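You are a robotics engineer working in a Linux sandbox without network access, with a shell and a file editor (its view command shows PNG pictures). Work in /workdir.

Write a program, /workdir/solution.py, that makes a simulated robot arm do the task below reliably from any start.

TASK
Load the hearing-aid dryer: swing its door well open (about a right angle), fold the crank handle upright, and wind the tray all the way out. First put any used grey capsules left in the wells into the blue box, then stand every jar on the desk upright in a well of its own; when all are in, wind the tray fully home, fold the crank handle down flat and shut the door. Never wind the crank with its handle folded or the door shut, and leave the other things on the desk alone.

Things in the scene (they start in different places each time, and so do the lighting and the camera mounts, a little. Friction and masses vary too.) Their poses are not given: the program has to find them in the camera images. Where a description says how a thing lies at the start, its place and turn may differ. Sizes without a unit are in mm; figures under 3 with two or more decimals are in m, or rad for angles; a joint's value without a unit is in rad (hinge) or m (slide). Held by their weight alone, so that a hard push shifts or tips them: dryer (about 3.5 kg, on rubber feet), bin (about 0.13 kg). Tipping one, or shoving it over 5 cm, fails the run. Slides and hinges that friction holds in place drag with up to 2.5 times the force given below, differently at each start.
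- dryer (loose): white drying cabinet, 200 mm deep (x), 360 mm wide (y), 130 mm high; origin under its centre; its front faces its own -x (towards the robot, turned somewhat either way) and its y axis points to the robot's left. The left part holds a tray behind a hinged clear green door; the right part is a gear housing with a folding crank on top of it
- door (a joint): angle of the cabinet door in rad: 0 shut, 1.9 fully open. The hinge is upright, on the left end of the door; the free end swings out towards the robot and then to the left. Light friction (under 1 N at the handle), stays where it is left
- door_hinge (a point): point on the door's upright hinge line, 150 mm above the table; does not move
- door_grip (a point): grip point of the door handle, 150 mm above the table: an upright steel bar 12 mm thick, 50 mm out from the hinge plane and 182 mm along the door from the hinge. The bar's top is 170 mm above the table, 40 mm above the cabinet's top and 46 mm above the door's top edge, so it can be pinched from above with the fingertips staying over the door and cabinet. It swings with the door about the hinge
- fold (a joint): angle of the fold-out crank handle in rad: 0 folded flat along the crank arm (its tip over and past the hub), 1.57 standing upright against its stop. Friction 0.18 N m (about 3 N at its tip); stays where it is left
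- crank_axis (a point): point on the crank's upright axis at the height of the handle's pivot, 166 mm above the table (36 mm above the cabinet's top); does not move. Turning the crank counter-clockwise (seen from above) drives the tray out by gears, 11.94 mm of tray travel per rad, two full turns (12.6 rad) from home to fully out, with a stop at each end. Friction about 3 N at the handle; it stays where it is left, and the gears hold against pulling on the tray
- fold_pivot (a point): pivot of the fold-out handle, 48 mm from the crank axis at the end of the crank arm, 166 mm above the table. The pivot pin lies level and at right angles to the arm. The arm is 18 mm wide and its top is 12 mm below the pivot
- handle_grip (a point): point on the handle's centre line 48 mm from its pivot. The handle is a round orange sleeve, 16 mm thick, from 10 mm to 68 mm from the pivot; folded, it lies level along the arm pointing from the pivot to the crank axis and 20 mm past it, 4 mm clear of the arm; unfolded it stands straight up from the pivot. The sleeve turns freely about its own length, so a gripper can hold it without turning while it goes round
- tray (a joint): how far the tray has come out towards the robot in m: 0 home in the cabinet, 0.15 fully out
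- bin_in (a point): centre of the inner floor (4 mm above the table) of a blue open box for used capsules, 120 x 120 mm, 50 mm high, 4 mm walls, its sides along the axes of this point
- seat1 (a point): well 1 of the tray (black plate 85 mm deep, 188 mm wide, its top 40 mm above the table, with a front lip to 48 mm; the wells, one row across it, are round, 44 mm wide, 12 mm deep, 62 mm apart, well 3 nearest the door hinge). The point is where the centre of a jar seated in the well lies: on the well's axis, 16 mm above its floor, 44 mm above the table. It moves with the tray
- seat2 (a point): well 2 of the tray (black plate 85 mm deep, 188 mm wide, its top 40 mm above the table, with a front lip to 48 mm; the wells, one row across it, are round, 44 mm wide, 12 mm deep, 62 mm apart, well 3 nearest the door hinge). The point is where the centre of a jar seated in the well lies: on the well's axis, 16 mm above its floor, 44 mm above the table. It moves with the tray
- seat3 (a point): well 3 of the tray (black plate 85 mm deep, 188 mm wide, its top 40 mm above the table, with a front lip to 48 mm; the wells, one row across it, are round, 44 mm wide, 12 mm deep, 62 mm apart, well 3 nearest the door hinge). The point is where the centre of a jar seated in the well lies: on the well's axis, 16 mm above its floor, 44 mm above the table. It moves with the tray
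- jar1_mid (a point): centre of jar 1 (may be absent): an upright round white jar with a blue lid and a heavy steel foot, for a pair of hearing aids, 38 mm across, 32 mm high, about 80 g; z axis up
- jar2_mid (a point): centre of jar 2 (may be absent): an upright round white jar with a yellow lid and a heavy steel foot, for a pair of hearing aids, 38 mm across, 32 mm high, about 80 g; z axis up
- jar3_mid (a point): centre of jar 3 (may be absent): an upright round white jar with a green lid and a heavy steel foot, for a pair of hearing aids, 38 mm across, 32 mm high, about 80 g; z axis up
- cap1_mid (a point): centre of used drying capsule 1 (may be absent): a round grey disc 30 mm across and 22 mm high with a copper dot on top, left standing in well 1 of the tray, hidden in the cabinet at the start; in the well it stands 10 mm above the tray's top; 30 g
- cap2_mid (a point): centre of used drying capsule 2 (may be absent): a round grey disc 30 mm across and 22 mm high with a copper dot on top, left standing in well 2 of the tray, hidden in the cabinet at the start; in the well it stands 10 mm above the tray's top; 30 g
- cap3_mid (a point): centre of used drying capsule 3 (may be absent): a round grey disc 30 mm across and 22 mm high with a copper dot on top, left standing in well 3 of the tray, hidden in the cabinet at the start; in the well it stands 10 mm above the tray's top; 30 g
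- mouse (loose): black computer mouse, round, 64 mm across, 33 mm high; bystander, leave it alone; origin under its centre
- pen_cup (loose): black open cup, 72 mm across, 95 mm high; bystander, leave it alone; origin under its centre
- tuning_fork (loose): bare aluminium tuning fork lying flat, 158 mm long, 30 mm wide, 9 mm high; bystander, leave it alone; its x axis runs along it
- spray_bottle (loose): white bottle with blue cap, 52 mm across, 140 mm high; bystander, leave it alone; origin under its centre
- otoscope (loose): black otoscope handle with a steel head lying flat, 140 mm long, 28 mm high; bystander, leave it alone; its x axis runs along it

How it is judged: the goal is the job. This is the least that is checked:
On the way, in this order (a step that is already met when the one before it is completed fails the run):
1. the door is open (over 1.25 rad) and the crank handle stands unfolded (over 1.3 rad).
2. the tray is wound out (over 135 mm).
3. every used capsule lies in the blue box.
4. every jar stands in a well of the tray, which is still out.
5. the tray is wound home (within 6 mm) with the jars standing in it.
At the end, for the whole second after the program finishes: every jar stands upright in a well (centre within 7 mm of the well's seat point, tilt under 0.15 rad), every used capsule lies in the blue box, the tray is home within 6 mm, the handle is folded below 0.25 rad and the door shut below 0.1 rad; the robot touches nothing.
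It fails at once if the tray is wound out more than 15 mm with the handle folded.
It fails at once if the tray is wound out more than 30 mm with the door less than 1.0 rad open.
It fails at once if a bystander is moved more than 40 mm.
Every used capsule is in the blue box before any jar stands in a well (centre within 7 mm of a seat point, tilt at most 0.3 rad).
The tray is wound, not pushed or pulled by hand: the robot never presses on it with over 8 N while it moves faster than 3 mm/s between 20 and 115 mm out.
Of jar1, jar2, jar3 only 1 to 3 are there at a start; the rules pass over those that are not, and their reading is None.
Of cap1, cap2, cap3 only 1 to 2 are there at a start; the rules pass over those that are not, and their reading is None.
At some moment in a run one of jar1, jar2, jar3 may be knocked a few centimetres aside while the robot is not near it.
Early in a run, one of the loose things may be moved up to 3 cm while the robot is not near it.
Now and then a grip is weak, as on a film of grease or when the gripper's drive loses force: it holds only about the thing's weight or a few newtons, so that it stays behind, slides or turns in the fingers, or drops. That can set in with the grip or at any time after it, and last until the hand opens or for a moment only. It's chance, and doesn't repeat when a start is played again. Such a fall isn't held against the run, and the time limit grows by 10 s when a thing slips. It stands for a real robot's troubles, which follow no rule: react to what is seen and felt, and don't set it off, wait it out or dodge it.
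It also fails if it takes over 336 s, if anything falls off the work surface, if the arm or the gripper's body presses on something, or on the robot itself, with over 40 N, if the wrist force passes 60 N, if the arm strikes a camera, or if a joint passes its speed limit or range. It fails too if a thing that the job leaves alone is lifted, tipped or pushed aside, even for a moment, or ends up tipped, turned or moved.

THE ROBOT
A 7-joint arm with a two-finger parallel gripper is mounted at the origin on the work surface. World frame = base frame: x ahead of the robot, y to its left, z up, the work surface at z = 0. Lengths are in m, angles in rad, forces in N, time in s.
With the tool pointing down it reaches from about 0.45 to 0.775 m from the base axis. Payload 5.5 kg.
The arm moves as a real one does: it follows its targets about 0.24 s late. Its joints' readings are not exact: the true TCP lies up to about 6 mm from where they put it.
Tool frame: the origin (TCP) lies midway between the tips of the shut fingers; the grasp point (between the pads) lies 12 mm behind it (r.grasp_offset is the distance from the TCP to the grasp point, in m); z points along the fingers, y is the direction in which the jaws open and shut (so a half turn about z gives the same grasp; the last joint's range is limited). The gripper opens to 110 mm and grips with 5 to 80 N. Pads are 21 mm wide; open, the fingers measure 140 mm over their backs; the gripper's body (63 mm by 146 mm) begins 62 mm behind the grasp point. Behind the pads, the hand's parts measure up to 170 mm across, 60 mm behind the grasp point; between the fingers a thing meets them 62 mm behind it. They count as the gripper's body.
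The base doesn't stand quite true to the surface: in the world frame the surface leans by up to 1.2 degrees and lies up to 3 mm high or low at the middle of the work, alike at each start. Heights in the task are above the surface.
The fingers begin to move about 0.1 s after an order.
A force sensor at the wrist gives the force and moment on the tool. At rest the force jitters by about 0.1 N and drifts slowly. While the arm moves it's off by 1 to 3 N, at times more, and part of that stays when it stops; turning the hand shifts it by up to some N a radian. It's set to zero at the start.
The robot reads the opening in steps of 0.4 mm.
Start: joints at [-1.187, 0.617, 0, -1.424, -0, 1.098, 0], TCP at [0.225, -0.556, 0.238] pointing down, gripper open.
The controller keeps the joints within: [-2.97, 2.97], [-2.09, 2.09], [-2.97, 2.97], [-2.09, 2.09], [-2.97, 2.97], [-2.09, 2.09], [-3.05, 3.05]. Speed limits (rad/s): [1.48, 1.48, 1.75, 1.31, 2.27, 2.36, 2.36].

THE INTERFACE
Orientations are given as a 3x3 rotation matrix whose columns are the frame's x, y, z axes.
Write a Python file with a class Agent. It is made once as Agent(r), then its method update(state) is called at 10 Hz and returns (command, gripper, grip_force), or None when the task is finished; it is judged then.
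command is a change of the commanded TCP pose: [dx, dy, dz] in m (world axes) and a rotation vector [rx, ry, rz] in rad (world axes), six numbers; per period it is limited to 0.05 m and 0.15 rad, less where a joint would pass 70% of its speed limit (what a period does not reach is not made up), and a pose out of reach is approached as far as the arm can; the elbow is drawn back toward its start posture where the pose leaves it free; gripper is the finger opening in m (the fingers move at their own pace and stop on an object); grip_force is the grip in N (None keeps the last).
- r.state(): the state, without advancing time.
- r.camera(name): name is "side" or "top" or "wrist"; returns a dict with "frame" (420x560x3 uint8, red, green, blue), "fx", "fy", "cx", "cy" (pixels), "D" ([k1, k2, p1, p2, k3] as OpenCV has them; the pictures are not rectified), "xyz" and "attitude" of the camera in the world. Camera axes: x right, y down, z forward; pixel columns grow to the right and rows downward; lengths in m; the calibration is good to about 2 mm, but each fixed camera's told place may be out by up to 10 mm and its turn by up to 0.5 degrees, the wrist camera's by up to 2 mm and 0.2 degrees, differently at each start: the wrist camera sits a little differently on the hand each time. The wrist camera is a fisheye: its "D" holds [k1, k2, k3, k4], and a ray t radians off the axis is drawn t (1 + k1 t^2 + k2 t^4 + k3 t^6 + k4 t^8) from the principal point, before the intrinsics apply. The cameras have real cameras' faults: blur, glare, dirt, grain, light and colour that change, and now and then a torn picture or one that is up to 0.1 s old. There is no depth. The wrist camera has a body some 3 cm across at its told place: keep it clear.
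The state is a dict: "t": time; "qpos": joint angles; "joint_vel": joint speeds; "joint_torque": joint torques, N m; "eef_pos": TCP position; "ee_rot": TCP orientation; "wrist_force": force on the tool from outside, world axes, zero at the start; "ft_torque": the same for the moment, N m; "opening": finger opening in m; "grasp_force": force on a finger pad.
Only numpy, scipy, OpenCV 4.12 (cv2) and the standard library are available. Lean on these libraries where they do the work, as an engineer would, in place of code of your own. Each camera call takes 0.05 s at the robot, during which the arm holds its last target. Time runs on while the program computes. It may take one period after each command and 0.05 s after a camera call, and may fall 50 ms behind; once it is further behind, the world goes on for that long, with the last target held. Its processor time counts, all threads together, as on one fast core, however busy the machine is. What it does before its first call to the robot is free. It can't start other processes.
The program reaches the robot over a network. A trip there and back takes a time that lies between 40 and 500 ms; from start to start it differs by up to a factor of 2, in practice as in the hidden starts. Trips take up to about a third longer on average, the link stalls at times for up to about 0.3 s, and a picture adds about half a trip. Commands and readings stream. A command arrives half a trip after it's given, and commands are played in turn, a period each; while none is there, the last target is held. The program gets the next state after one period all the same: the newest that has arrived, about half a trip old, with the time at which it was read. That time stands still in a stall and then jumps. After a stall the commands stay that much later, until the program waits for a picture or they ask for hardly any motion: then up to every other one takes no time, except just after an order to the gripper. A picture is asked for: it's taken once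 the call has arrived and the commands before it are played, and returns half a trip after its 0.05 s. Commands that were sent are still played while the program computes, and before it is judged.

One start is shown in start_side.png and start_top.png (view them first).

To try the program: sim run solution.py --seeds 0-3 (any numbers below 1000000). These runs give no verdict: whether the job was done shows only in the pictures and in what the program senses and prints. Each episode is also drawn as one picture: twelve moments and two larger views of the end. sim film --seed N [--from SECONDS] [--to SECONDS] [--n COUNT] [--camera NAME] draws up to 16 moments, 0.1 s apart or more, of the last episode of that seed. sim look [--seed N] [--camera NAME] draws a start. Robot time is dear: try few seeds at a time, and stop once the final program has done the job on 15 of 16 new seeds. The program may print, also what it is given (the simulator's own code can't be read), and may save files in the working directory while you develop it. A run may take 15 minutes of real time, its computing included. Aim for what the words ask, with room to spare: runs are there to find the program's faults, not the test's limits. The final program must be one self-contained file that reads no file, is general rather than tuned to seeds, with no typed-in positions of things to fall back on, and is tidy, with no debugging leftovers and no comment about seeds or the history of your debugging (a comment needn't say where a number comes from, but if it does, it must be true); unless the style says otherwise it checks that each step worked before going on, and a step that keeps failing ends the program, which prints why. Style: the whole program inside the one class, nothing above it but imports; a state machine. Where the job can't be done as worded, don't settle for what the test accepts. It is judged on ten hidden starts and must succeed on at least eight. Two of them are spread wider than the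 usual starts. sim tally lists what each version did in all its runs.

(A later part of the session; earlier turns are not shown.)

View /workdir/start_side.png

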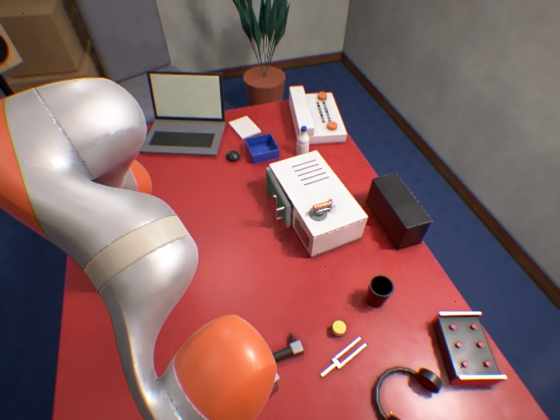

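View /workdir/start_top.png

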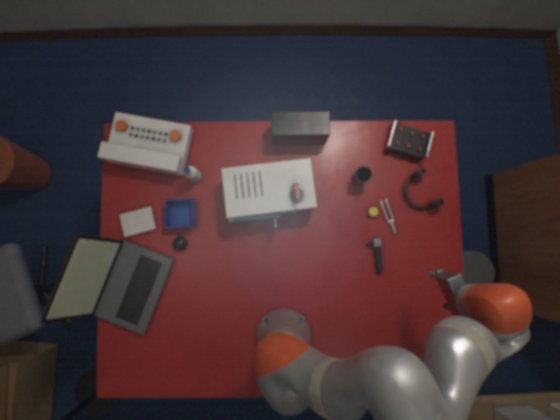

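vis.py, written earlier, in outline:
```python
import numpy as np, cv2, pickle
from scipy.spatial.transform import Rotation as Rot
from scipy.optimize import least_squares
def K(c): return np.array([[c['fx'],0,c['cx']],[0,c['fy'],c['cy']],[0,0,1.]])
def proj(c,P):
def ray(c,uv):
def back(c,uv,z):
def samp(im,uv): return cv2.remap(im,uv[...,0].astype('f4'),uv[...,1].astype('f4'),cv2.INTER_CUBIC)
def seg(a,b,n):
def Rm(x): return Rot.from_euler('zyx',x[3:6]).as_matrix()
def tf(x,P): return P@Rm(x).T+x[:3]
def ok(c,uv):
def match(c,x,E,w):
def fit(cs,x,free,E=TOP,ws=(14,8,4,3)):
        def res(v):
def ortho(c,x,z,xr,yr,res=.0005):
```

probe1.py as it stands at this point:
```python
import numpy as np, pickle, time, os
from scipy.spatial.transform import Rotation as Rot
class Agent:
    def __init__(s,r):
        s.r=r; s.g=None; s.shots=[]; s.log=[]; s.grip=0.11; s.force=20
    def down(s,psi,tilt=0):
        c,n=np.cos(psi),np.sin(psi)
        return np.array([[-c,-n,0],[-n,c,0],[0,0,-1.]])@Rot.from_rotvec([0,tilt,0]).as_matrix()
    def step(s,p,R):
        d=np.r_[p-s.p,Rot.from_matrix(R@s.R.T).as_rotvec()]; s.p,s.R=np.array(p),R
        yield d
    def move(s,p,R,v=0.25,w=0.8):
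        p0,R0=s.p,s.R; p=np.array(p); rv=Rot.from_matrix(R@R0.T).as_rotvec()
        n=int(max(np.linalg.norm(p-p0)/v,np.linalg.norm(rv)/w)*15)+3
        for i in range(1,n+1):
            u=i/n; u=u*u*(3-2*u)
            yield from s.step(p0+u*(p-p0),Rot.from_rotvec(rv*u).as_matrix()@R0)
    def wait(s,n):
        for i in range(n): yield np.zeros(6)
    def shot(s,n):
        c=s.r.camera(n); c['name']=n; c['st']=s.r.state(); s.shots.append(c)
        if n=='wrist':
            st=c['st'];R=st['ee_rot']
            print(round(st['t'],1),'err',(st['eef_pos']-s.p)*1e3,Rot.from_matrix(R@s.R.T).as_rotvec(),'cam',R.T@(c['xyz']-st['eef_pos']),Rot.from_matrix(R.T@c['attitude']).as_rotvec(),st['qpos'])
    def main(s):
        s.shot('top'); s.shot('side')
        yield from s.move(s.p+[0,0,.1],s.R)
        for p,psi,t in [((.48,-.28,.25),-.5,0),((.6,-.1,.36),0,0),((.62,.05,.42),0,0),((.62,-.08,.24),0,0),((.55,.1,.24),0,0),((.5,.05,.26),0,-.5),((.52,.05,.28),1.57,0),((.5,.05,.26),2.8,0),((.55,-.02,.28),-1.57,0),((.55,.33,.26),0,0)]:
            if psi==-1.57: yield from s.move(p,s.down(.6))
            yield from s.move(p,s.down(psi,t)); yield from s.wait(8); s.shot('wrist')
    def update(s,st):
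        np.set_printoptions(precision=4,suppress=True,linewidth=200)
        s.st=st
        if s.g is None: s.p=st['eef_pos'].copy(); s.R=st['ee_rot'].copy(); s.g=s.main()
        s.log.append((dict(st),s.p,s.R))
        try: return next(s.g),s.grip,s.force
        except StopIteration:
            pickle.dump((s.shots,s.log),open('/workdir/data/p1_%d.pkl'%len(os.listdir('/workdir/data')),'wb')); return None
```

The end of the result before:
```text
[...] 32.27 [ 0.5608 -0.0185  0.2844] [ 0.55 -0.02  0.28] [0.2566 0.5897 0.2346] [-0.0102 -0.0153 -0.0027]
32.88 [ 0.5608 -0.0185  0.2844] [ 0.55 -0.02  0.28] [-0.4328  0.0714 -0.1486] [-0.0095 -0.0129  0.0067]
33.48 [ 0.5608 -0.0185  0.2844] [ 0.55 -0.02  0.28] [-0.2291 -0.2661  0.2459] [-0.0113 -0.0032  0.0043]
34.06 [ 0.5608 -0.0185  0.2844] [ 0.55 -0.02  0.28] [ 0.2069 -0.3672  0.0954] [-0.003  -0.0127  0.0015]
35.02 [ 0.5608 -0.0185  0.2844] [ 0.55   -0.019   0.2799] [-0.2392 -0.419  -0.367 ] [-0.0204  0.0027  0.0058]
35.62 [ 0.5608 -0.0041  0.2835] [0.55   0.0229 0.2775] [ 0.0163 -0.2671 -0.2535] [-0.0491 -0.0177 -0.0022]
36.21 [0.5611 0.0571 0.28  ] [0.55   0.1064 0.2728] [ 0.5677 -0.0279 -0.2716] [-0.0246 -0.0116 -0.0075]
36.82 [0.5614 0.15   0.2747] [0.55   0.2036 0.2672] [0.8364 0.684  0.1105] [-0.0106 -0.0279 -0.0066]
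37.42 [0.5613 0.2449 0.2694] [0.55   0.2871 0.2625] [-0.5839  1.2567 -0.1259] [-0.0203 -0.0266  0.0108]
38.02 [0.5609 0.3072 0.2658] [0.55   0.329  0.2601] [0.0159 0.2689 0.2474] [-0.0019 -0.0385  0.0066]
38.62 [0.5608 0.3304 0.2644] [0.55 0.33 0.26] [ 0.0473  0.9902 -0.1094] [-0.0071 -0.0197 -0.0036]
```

```bash
cd /workdir; cat > p2.txt <<'E'
    def W(s,p): return tf(s.x,np.array(p,float)-[0,0,.13])
    def O(s,psi,t=0): return Rm(s.x)@s.down(psi,t)
    def rep(s,m): 
        st=s.st; print(m,round(st['t'],1),'p',(Rm(s.x).T@(st['eef_pos']-s.x[:3])+[0,0,.13])*1e3,'Ftool',st['ee_rot'].T@(st['wrist_force']-s.f0),'op',round(st['opening'],4),round(st['grasp_force'],1))
    def door(s,a,z=.15):
        p=np.array([-.103-.182*np.sin(a)-.05*np.cos(a),.170-.182*np.cos(a)+.05*np.sin(a),z]); R=s.O(1.30-a,.2)
        return s.W(p)+R[:,2]*.0125,R
    def main(s):
        s.f0=np.zeros(3)
        yield from s.move((.5,-.3,.36),s.down(-.5),.4)
        yield from s.move((.62,.02,.42),s.down(0),.4); yield from s.wait(8); s.shot('wrist')
        s.x=fit([s.shots[-1]],[0.6797, -0.0032,  0.131 , -0.0198, -0.0124,  0.0044],[0,1,3],ws=(30,14,8,4,3))[0]; print(s.x)
        s.grip=.06
        yield from s.move(*s.door(.04,.21),w=1.2); yield from s.wait(5); s.shot('wrist')
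        yield from s.move(*s.door(.04,.155),v=.08); yield from s.wait(6); s.f0=s.st['wrist_force']
        s.grip=0; s.force=10; yield from s.wait(15); s.rep('grip'); s.shot('wrist')
        for a0,a1 in((.04,.5),(.5,1.1),(1.1,1.65)):
            for a in np.linspace(a0,a1,16): 
                yield from s.step(*s.door(a,.155))
            yield from s.wait(7); s.rep('door'); s.shot('wrist')
        s.grip=.05; yield from s.wait(8)
        yield from s.move(*s.door(1.65,.25)); yield from s.wait(5); s.shot('wrist')
        def h(f,L=.055,c=0,dz=0):
            r=.048-L*np.cos(f); return s.W([-.045+r*np.cos(c),-.105+r*np.sin(c),.166+L*np.sin(f)-.007+dz]),s.O(0)
        s.grip=.04
        yield from s.move(*h(0,dz=.06)); yield from s.wait(6); s.shot('wrist'); s.f0=s.st['wrist_force']
        yield from s.move(*h(0),v=.06); yield from s.wait(5); s.rep('down')
        s.grip=0; s.force=15; yield from s.wait(12); s.rep('grip'); s.shot('wrist')
        p=s.p.copy()
        for d in (.001,-.001,0):
            yield from s.move(p+[0,d,0],s.R); yield from s.wait(7); s.rep('y%g'%d)
        for i,f in enumerate(np.linspace(0,1.55,40)):
            yield from s.step(*h(f))
            if i%4==0: s.rep('fold')
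        yield from s.wait(7); s.rep('up'); s.shot('wrist')
        for i,c in enumerate(np.linspace(0,12.5,150)):
            yield from s.step(*h(1.55,c=c))
            if i%4==0: s.rep('wind %.1f'%c)
            if np.linalg.norm(s.st['wrist_force'])>35: break
        yield from s.wait(7)
        for c in np.linspace(12.5,12.62,5):
            yield from s.step(*h(1.55,c=c)); yield from s.wait(7); s.rep('stop %.2f'%c)
            if np.linalg.norm(s.st['wrist_force'])>15: break
        s.grip=.05; yield from s.wait(8)
        yield from s.move(s.p+[0,0,.06],s.R); s.grip=.11; yield from s.wait(7); s.shot('wrist')
        for p,psi in (((-.06,.02,.42),0),((-.17,.07,.28),0),((-.19,.07,.17),0),((-.19,.07,.17),1.57)):
            yield from s.move(s.W(p),s.O(psi),w=1.2); yield from s.wait(7); s.shot('wrist')
        s.shot('side')
E
cat > mk.py <<'E'
import sys
a=open('probe1.py').read()
open(sys.argv[2],'w').write(open('vis.py').read()+a.replace('p1_',sys.argv[1][:2]+'_')+open(sys.argv[1]).read())
E
python3 mk.py p2.txt probe2.py; sed -i "s/if n=='wrist':/if 0:/" probe2.py; sim run probe2.py --seeds 2; cat > mont.py <<'E'
import cv2,numpy as np,pickle,sys
sh=pickle.load(open(sys.argv[1],'rb'))[0]
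print(len(sh))
ims=[c['frame'][...,::-1].copy() for c in sh]
for i,m in enumerate(ims): cv2.putText(m,'%d t=%.1f'%(i,sh[i]['st']['t']),(5,410),0,.8,(0,255,255),2)
if len(sys.argv)>2: ims=[ims[int(i)] for i in sys.argv[2:]]
n=4 if len(ims)>9 else 3
if len(ims)>20: n=6
while len(ims)%n: ims.append(ims[0]*0)
M=np.vstack([np.hstack(ims[i:i+n]) for i in range(0,len(ims),n)])
f=min(1,1800/M.shape[1]); cv2.imwrite('m.png',cv2.resize(M,None,fx=f,fy=f,interpolation=cv2.INTER_AREA))
E
python3 mont.py data/p2_1.pkl
```

View /workdir/m.png

```text
seed 2: ran (68.7 s)
  peaks (forces smoothed over 0.04 s; joint_speed as a share of its limit): {'wrist_N': 20.89, 'joint_speed': 0.46}
  printed:
    [ 0.6794 -0.0041  0.131  -0.021  -0.0124  0.0044]
    grip 10.3 p [-161.0222  -12.2121  142.7719] Ftool [ 0.0368  0.5664 -1.1178] op 0.0119 10.0
    door 12.9 p [-235.0859   32.6368  142.9934] Ftool [-5.3266  0.0058 -9.3539] op 0.0119 10.0
    door 15.3 p [-290.2262  131.1368  143.0025] Ftool [  4.6666  -0.0621 -14.5253] op 0.0119 10.0
    door 17.8 p [-283.8557  234.9171  142.9086] Ftool [ 14.0975  -0.6565 -10.1741] op 0.0119 10.0
    down 26.2 p [ -52.0127 -105.0044  159.4364] Ftool [-0.4273 -0.3052  0.2171] op 0.04 0.0
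    grip 27.4 p [ -52.0826 -104.3205  158.968 ] Ftool [ 1.5477  7.229  -0.7314] op 0.0154 15.0
    y0.001 28.6 p [ -52.0994 -103.7355  158.9829] Ftool [ 1.0859  2.8695 -0.5814] op 0.0154 14.9
    y-0.001 29.6 p [ -52.1072 -104.947   158.9335] Ftool [ 2.0145 11.6003 -1.2085] op 0.0158 15.0
    y0 30.6 p [ -52.0867 -104.3457  158.9616] Ftool [ 1.3662  7.6068 -0.8213] op 0.0154 15.0
    fold 30.6 p [ -52.0893 -104.3424  158.9582] Ftool [ 1.5873  7.5536 -0.7916] op 0.0154 15.0
    fold 31.1 p [ -52.1182 -104.3557  159.1377] Ftool [1.1079 7.2258 1.245 ] op 0.0154 15.0
    fold 31.4 p [ -51.7154 -104.2894  165.0945] Ftool [-0.7574  7.865   6.1042] op 0.0154 15.0
    fold 31.9 p [ -50.0126 -104.2662  173.7968] Ftool [0.6852 8.2366 6.1942] op 0.0154 15.0
    fold 32.3 p [ -47.099  -104.2756  181.9004] Ftool [2.6052 8.1052 5.4707] op 0.0154 15.0
    fold 32.7 p [ -43.0136 -104.2699  189.314 ] Ftool [4.7624 7.8783 4.444 ] op 0.0154 15.0
    fold 33.1 p [ -37.5516 -104.3248  196.2893] Ftool [7.0626 7.3571 1.9906] op 0.0154 15.0
    fold 33.5 p [ -31.1531 -104.3711  202.2248] Ftool [ 9.0645  7.3534 -1.0884] op 0.0154 15.0
    fold 33.8 p [ -24.3368 -104.4036  206.838 ] Ftool [10.9238  7.1626 -4.3236] op 0.0154 15.0
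    fold 34.3 p [ -16.002  -104.4073  210.7662] Ftool [11.2905  7.3364 -8.8186] op 0.0154 15.0
    up 35.3 p [   1.2358 -104.3632  214.4441] Ftool [  9.5078   7.865  -15.6706] op 0.015 15.0
    wind 0.0 35.6 p [   1.5307 -104.3771  214.4987] Ftool [  9.6982   7.8537 -15.9526] op 0.015 15.0
    wind 0.3 36.0 p [   1.2717 -100.7808  214.5342] Ftool [  7.3657  -4.1963 -14.665 ] op 0.015 15.0
    wind 0.7 36.4 p [ -2.2184 -87.5641 214.4092] Ftool [ 2.6205 -9.0699 -9.2863] op 0.0154 15.5
    wind 1.0 36.8 p [-10.0533 -74.3426 214.6198] Ftool [ -4.1324  -5.5205 -11.3464] op 0.0162 16.5
    wind 1.3 37.2 p [-20.9941 -65.033  214.8535] Ftool [ -3.7692  -2.2833 -14.7416] op 0.0162 15.9
    wind 1.7 37.6 p [-34.5309 -59.7498 214.7668] Ftool [ -3.8101  -1.8406 -13.9821] op 0.0147 15.0
    wind 2.0 38.0 p [-49.4965 -59.0421 214.6212] Ftool [ -5.4349  -4.4941 -10.7091] op 0.0139 15.0
    wind 2.3 38.4 p [-62.4131 -63.363  214.7756] Ftool [-11.8601 -10.7217 -10.2372] op 0.0139 16.2
    wind 2.7 38.8 p [-75.2357 -71.4869 214.8702] Ftool [-11.0875  -5.7925 -12.1411] op 0.0139 16.1
    wind 3.0 39.2 p [-84.4782 -82.8631 214.7804] Ftool [-10.3572  -2.0488 -11.2179] op 0.0139 16.0
    wind 3.4 39.6 p [-89.7846 -97.843  214.652 ] Ftool [-10.3669   1.3799  -8.832 ] op 0.0139 15.9
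    wind 3.7 40.0 p [ -89.543  -113.3793  214.6163] Ftool [-9.3859  4.4388 -8.6498] op 0.0139 15.8
    wind 4.0 40.4 p [ -85.2001 -125.66    214.6483] Ftool [-10.259    8.0191  -9.5916] op 0.0139 15.9
    wind 4.4 40.8 p [ -74.1672 -139.1176  214.7042] Ftool [-10.4083  13.6564 -11.3861] op 0.0139 16.0
    wind 4.7 41.2 p [ -62.0053 -147.6946  214.441 ] Ftool [ -0.1452   4.3731 -10.283 ] op 0.0139 13.9
    wind 5.0 41.6 p [ -47.1253 -151.378   214.0517] Ftool [-0.4232 -0.3518  0.5797] op 0.0012 0.0
    wind 5.4 42.0 p [ -31.7782 -149.5488  214.0006] Ftool [-0.1401  0.1033  0.3291] op 0.0004 0.0
    wind 5.7 42.4 p [ -17.5929 -142.5385  213.9951] Ftool [-0.4241 -0.1086  0.1894] op 0.0004 0.0
    wind 6.0 42.8 p [  -6.7784 -131.4324  213.9891] Ftool [-0.1447 -0.1038  0.0589] op 0.0004 0.0
    wind 6.4 43.2 p [  -0.3104 -117.6811  213.9818] Ftool [-0.7123  0.0191  0.4452] op 0.0004 0.0
    wind 6.7 43.6 p [   1.3882 -102.5654  213.9844] Ftool [-0.2263 -0.148   0.1777] op 0.0004 0.0
    wind 7.0 44.0 p [ -2.2819 -86.8    213.9532] Ftool [-0.2222 -0.0237  0.2999] op 0.0004 0.0
    wind 7.4 44.4 p [-10.6003 -73.7579 213.9976] Ftool [-0.1452  0.0691 -0.0128] op 0.0004 0.0
    wind 7.7 44.8 p [-22.2222 -64.4908 214.0088] Ftool [-0.1358  0.2482  0.1977] op 0.0004 0.0
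    wind 8.1 45.2 p [-37.4625 -59.1735 214.0098] Ftool [ 0.3107 -0.0227  0.201 ] op 0.0004 0.0
    wind 8.4 45.6 p [-52.6545 -59.2193 214.0117] Ftool [ 0.1281 -0.3048  0.1432] op 0.0004 0.0
    wind 8.7 46.0 p [-67.0259 -64.1674 214.0039] Ftool [ 0.0402 -0.0887  0.195 ] op 0.0004 0.0
    wind 9.1 46.4 p [-79.4742 -73.9648 214.0012] Ftool [ 0.2107 -0.3833  0.1348] op 0.0004 0.0
    wind 9.4 46.8 p [-87.7797 -87.0553 213.9956] Ftool [ 0.1222 -0.0894  0.2327] op 0.0004 0.0
    wind 9.7 47.2 p [ -91.3149 -102.1395  213.9937] Ftool [-0.092   0.3436  0.4385] op 0.0004 0.0
    wind 10.1 47.6 p [ -89.665  -117.5439  213.9991] Ftool [ 0.1203 -0.0406  0.4048] op 0.0004 0.0
    wind 10.4 48.0 p [ -82.8856 -131.7964  213.9959] Ftool [ 2.2062  2.3495 -0.4257] op 0.0004 1.6
    wind 10.7 48.4 p [ -72.3623 -142.5796  213.9327] Ftool [2.4199 0.3839 0.278 ] op 0.0004 1.3
    wind 11.1 48.8 p [ -58.7913 -149.372   213.9037] Ftool [2.901  0.2665 1.0502] op 0.0004 1.3
    wind 11.4 49.2 p [ -42.8004 -151.3879  213.873 ] Ftool [3.3116 0.4474 1.1235] op 0.0004 1.6
    wind 11.7 49.6 p [ -28.3435 -148.2457  213.8591] Ftool [4.1302 0.5821 0.3729] op 0.0004 2.2
    wind 12.1 50.0 p [ -14.7065 -140.2397  213.9043] Ftool [ 2.4734 -2.7202  1.12  ] op 0.0004 1.6
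    wind 12.4 50.4 p [  -4.5529 -128.0187  213.9533] Ftool [-0.3995 -2.5982  0.9034] op 0.0004 1.3
    stop 12.50 52.0 p [   1.7147 -108.3747  213.9596] Ftool [-0.0558 -2.691   1.0545] op 0.0004 1.4
    stop 12.53 52.8 p [   1.7811 -107.0119  213.964 ] Ftool [ 0.0009 -3.0028  1.0747] op 0.0004 1.5
    stop 12.56 53.6 p [   1.81   -105.6044  213.9577] Ftool [ 0.0722 -2.7601  1.3312] op 0.0004 1.5
    stop 12.59 54.4 p [   1.8002 -104.2     213.9603] Ftool [-0.0034 -3.0369  0.9853] op 0.0004 1.5
    stop 12.62 55.2 p [   1.7468 -102.8079  213.9642] Ftool [ 0.2355 -3.2139  0.8586] op 0.0004 1.6
seed 2 drawn, picture: /workdir/pics/film_3_2.png
1 run
16
```

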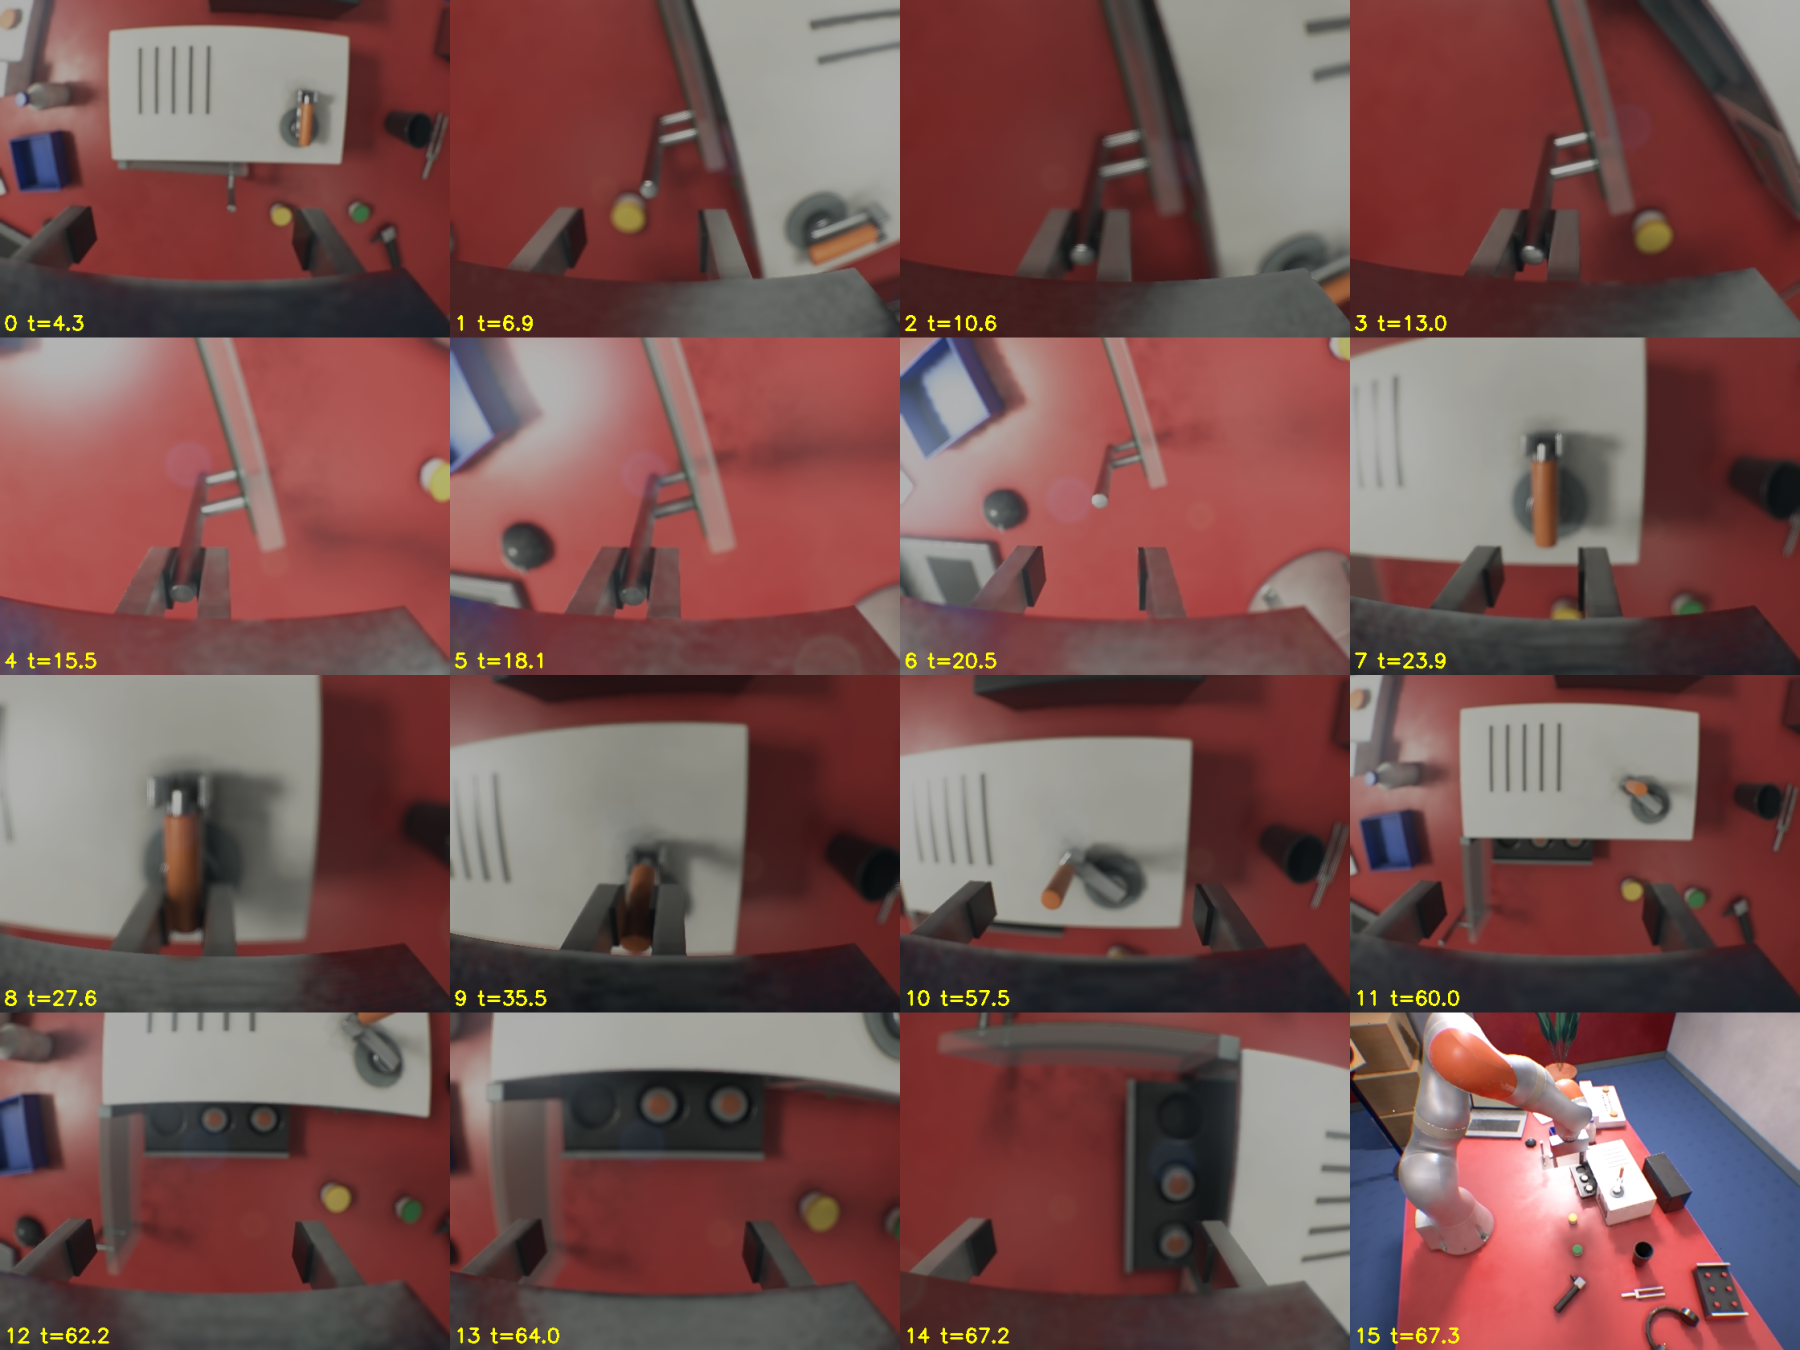

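```bash
cd /workdir; cat > a4.py <<'E'
from vis import *
sh,_=pickle.load(open('data/p2_1.pkl','rb'))
x0=np.array([ 0.6794,-0.0041,0.131,-0.021,-0.0124,0.0044])
X={i:fit([sh[i]],x0,[0,1,3],ws=(8,5,3,3))[0] for i in (11,12,)};print(X)
def o(i,z,xr,yr,res=.0004): 
    im=ortho(sh[i],X.get(i,X[12]),z,xr,yr,res); im=(255*(im/255.)**.7).astype('u1')
    return grid(im,xr,yr,res)[:600,:600]
r1=[o(12,.04,(-.28,-.039),(-.05,.191)),o(13,.04,(-.28,-.039),(-.05,.191)),o(13,.05,(-.28,-.039),(-.05,.191))]
r2=[o(12,.124,(-.33,-.089),(.05,.291)),o(14,.124,(-.33,-.089),(.05,.291)),o(6,.17,(-.33,-.089),(.05,.291))]
r3=[o(11,.234,(-.15,.091),(-.2,.041)),o(10,.234,(-.15,.091),(-.2,.041)),o(14,.04,(-.28,-.039),(-.05,.191))]
cv2.imwrite('m.png',np.vstack([np.hstack(r) for r in (r1,r2,r3)]))
E
python3 a4.py
```

View /workdir/m.png

```text
{11: array([ 0.6755, -0.0095,  0.131 , -0.033 , -0.0124,  0.0044]), 12: array([ 0.676 , -0.0089,  0.131 , -0.0319, -0.0124,  0.0044])}
```

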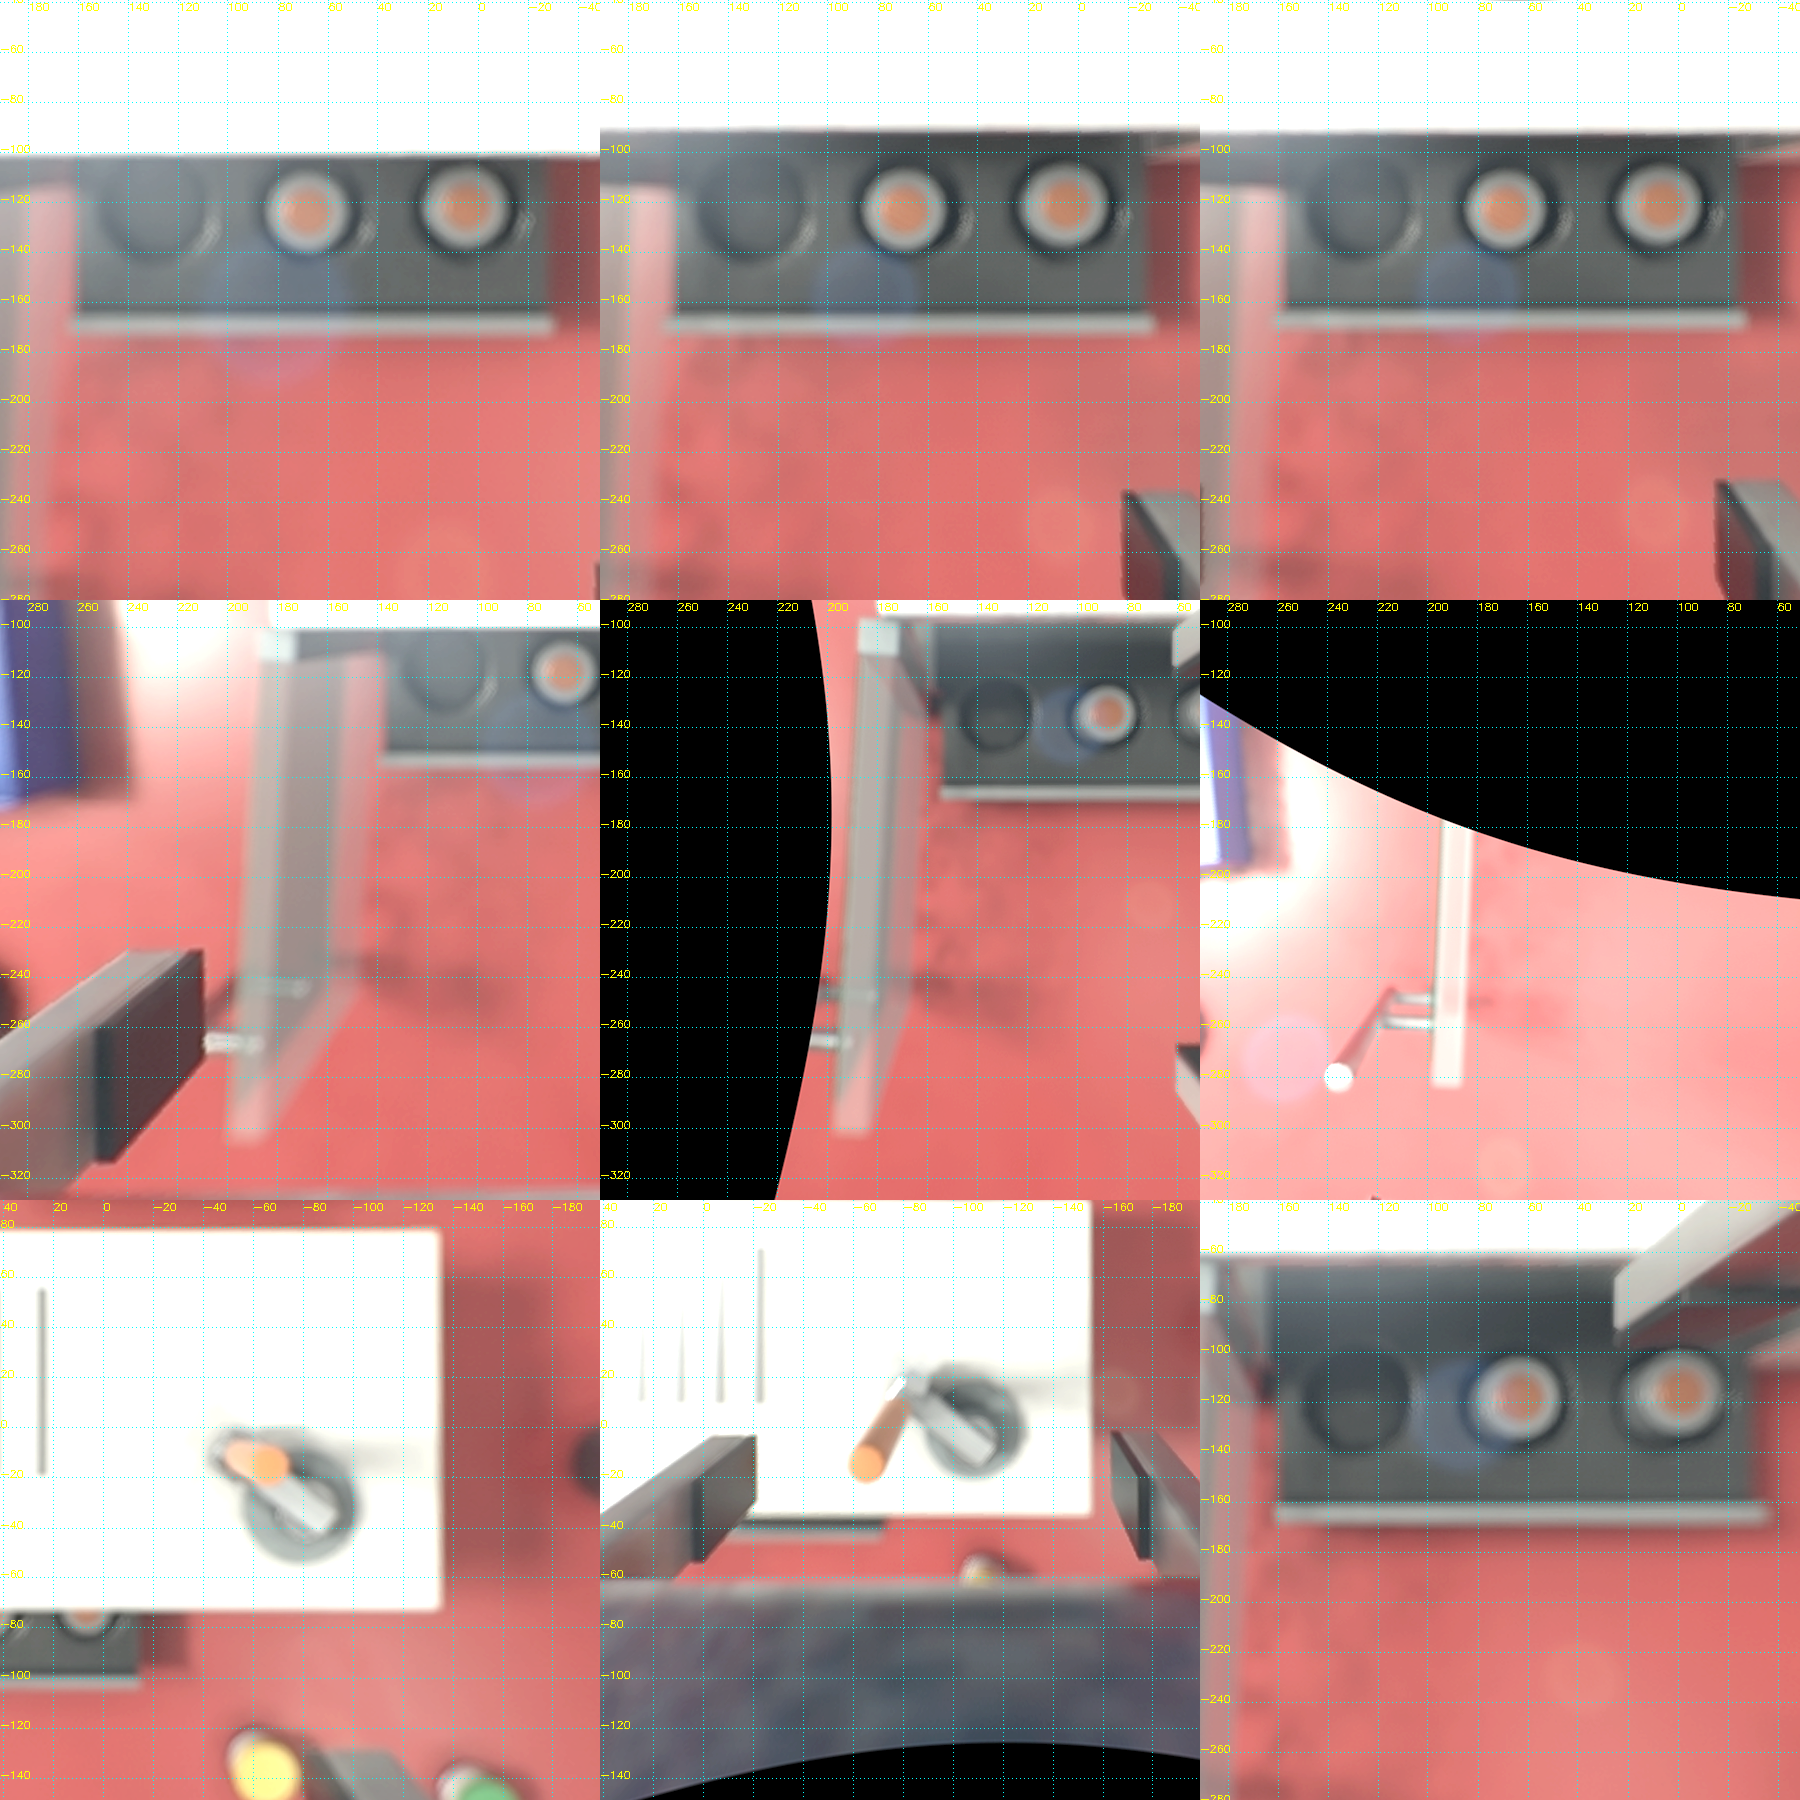

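```bash
cd /workdir; for s in 1 3 4 5 8; do sim look --seed $s --camera wrist; done; cat > a5.py <<'E'
from vis import *
sh,_=pickle.load(open('data/p2_1.pkl','rb'))
s1,_=pickle.load(open('data/p1_0.pkl','rb'))
c=sh[10]; st=c['st']; print(st['opening'])
fr=[sh[10]['frame'],s1[9]['frame'],sh[0]['frame']]+[cv2.imread('pics/look_%d.png'%i)[...,::-1] for i in range(23,29)]
out=[]
for f in fr:
  for sg,u0 in ((1,65),(-1,350)):
    P=np.array([[x,sg*.055,z] for x,z in((-.0105,0),(.0105,0),(.0105,-.025),(-.0105,-.025))])@st['ee_rot'].T+st['eef_pos']
    uv=proj(c,P)
    im=cv2.resize(np.ascontiguousarray(f[245:345,u0:u0+70,::-1]),None,fx=4,fy=4,interpolation=cv2.INTER_CUBIC)
    im=(255*(im/255.)**.7).astype('u1')
    for p in ((uv-[u0,245]+.5)*4-.5).round().astype(int): cv2.circle(im,tuple(map(int,p)),2,(0,255,0),-1)
    out.append(im)
cv2.imwrite('m.png',np.vstack([np.hstack(out[i:i+6]) for i in (0,6,12)]))
E
python3 a5.py; sim film --seed 2 --from 27 --to 64 --n 2 --camera side
```

View /workdir/m.png

```text
picture: /workdir/pics/look_24.png
picture: /workdir/pics/look_25.png
picture: /workdir/pics/look_26.png
picture: /workdir/pics/look_27.png
picture: /workdir/pics/look_28.png
0.11008799999999999
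picture: /workdir/pics/part_3_2.png
```

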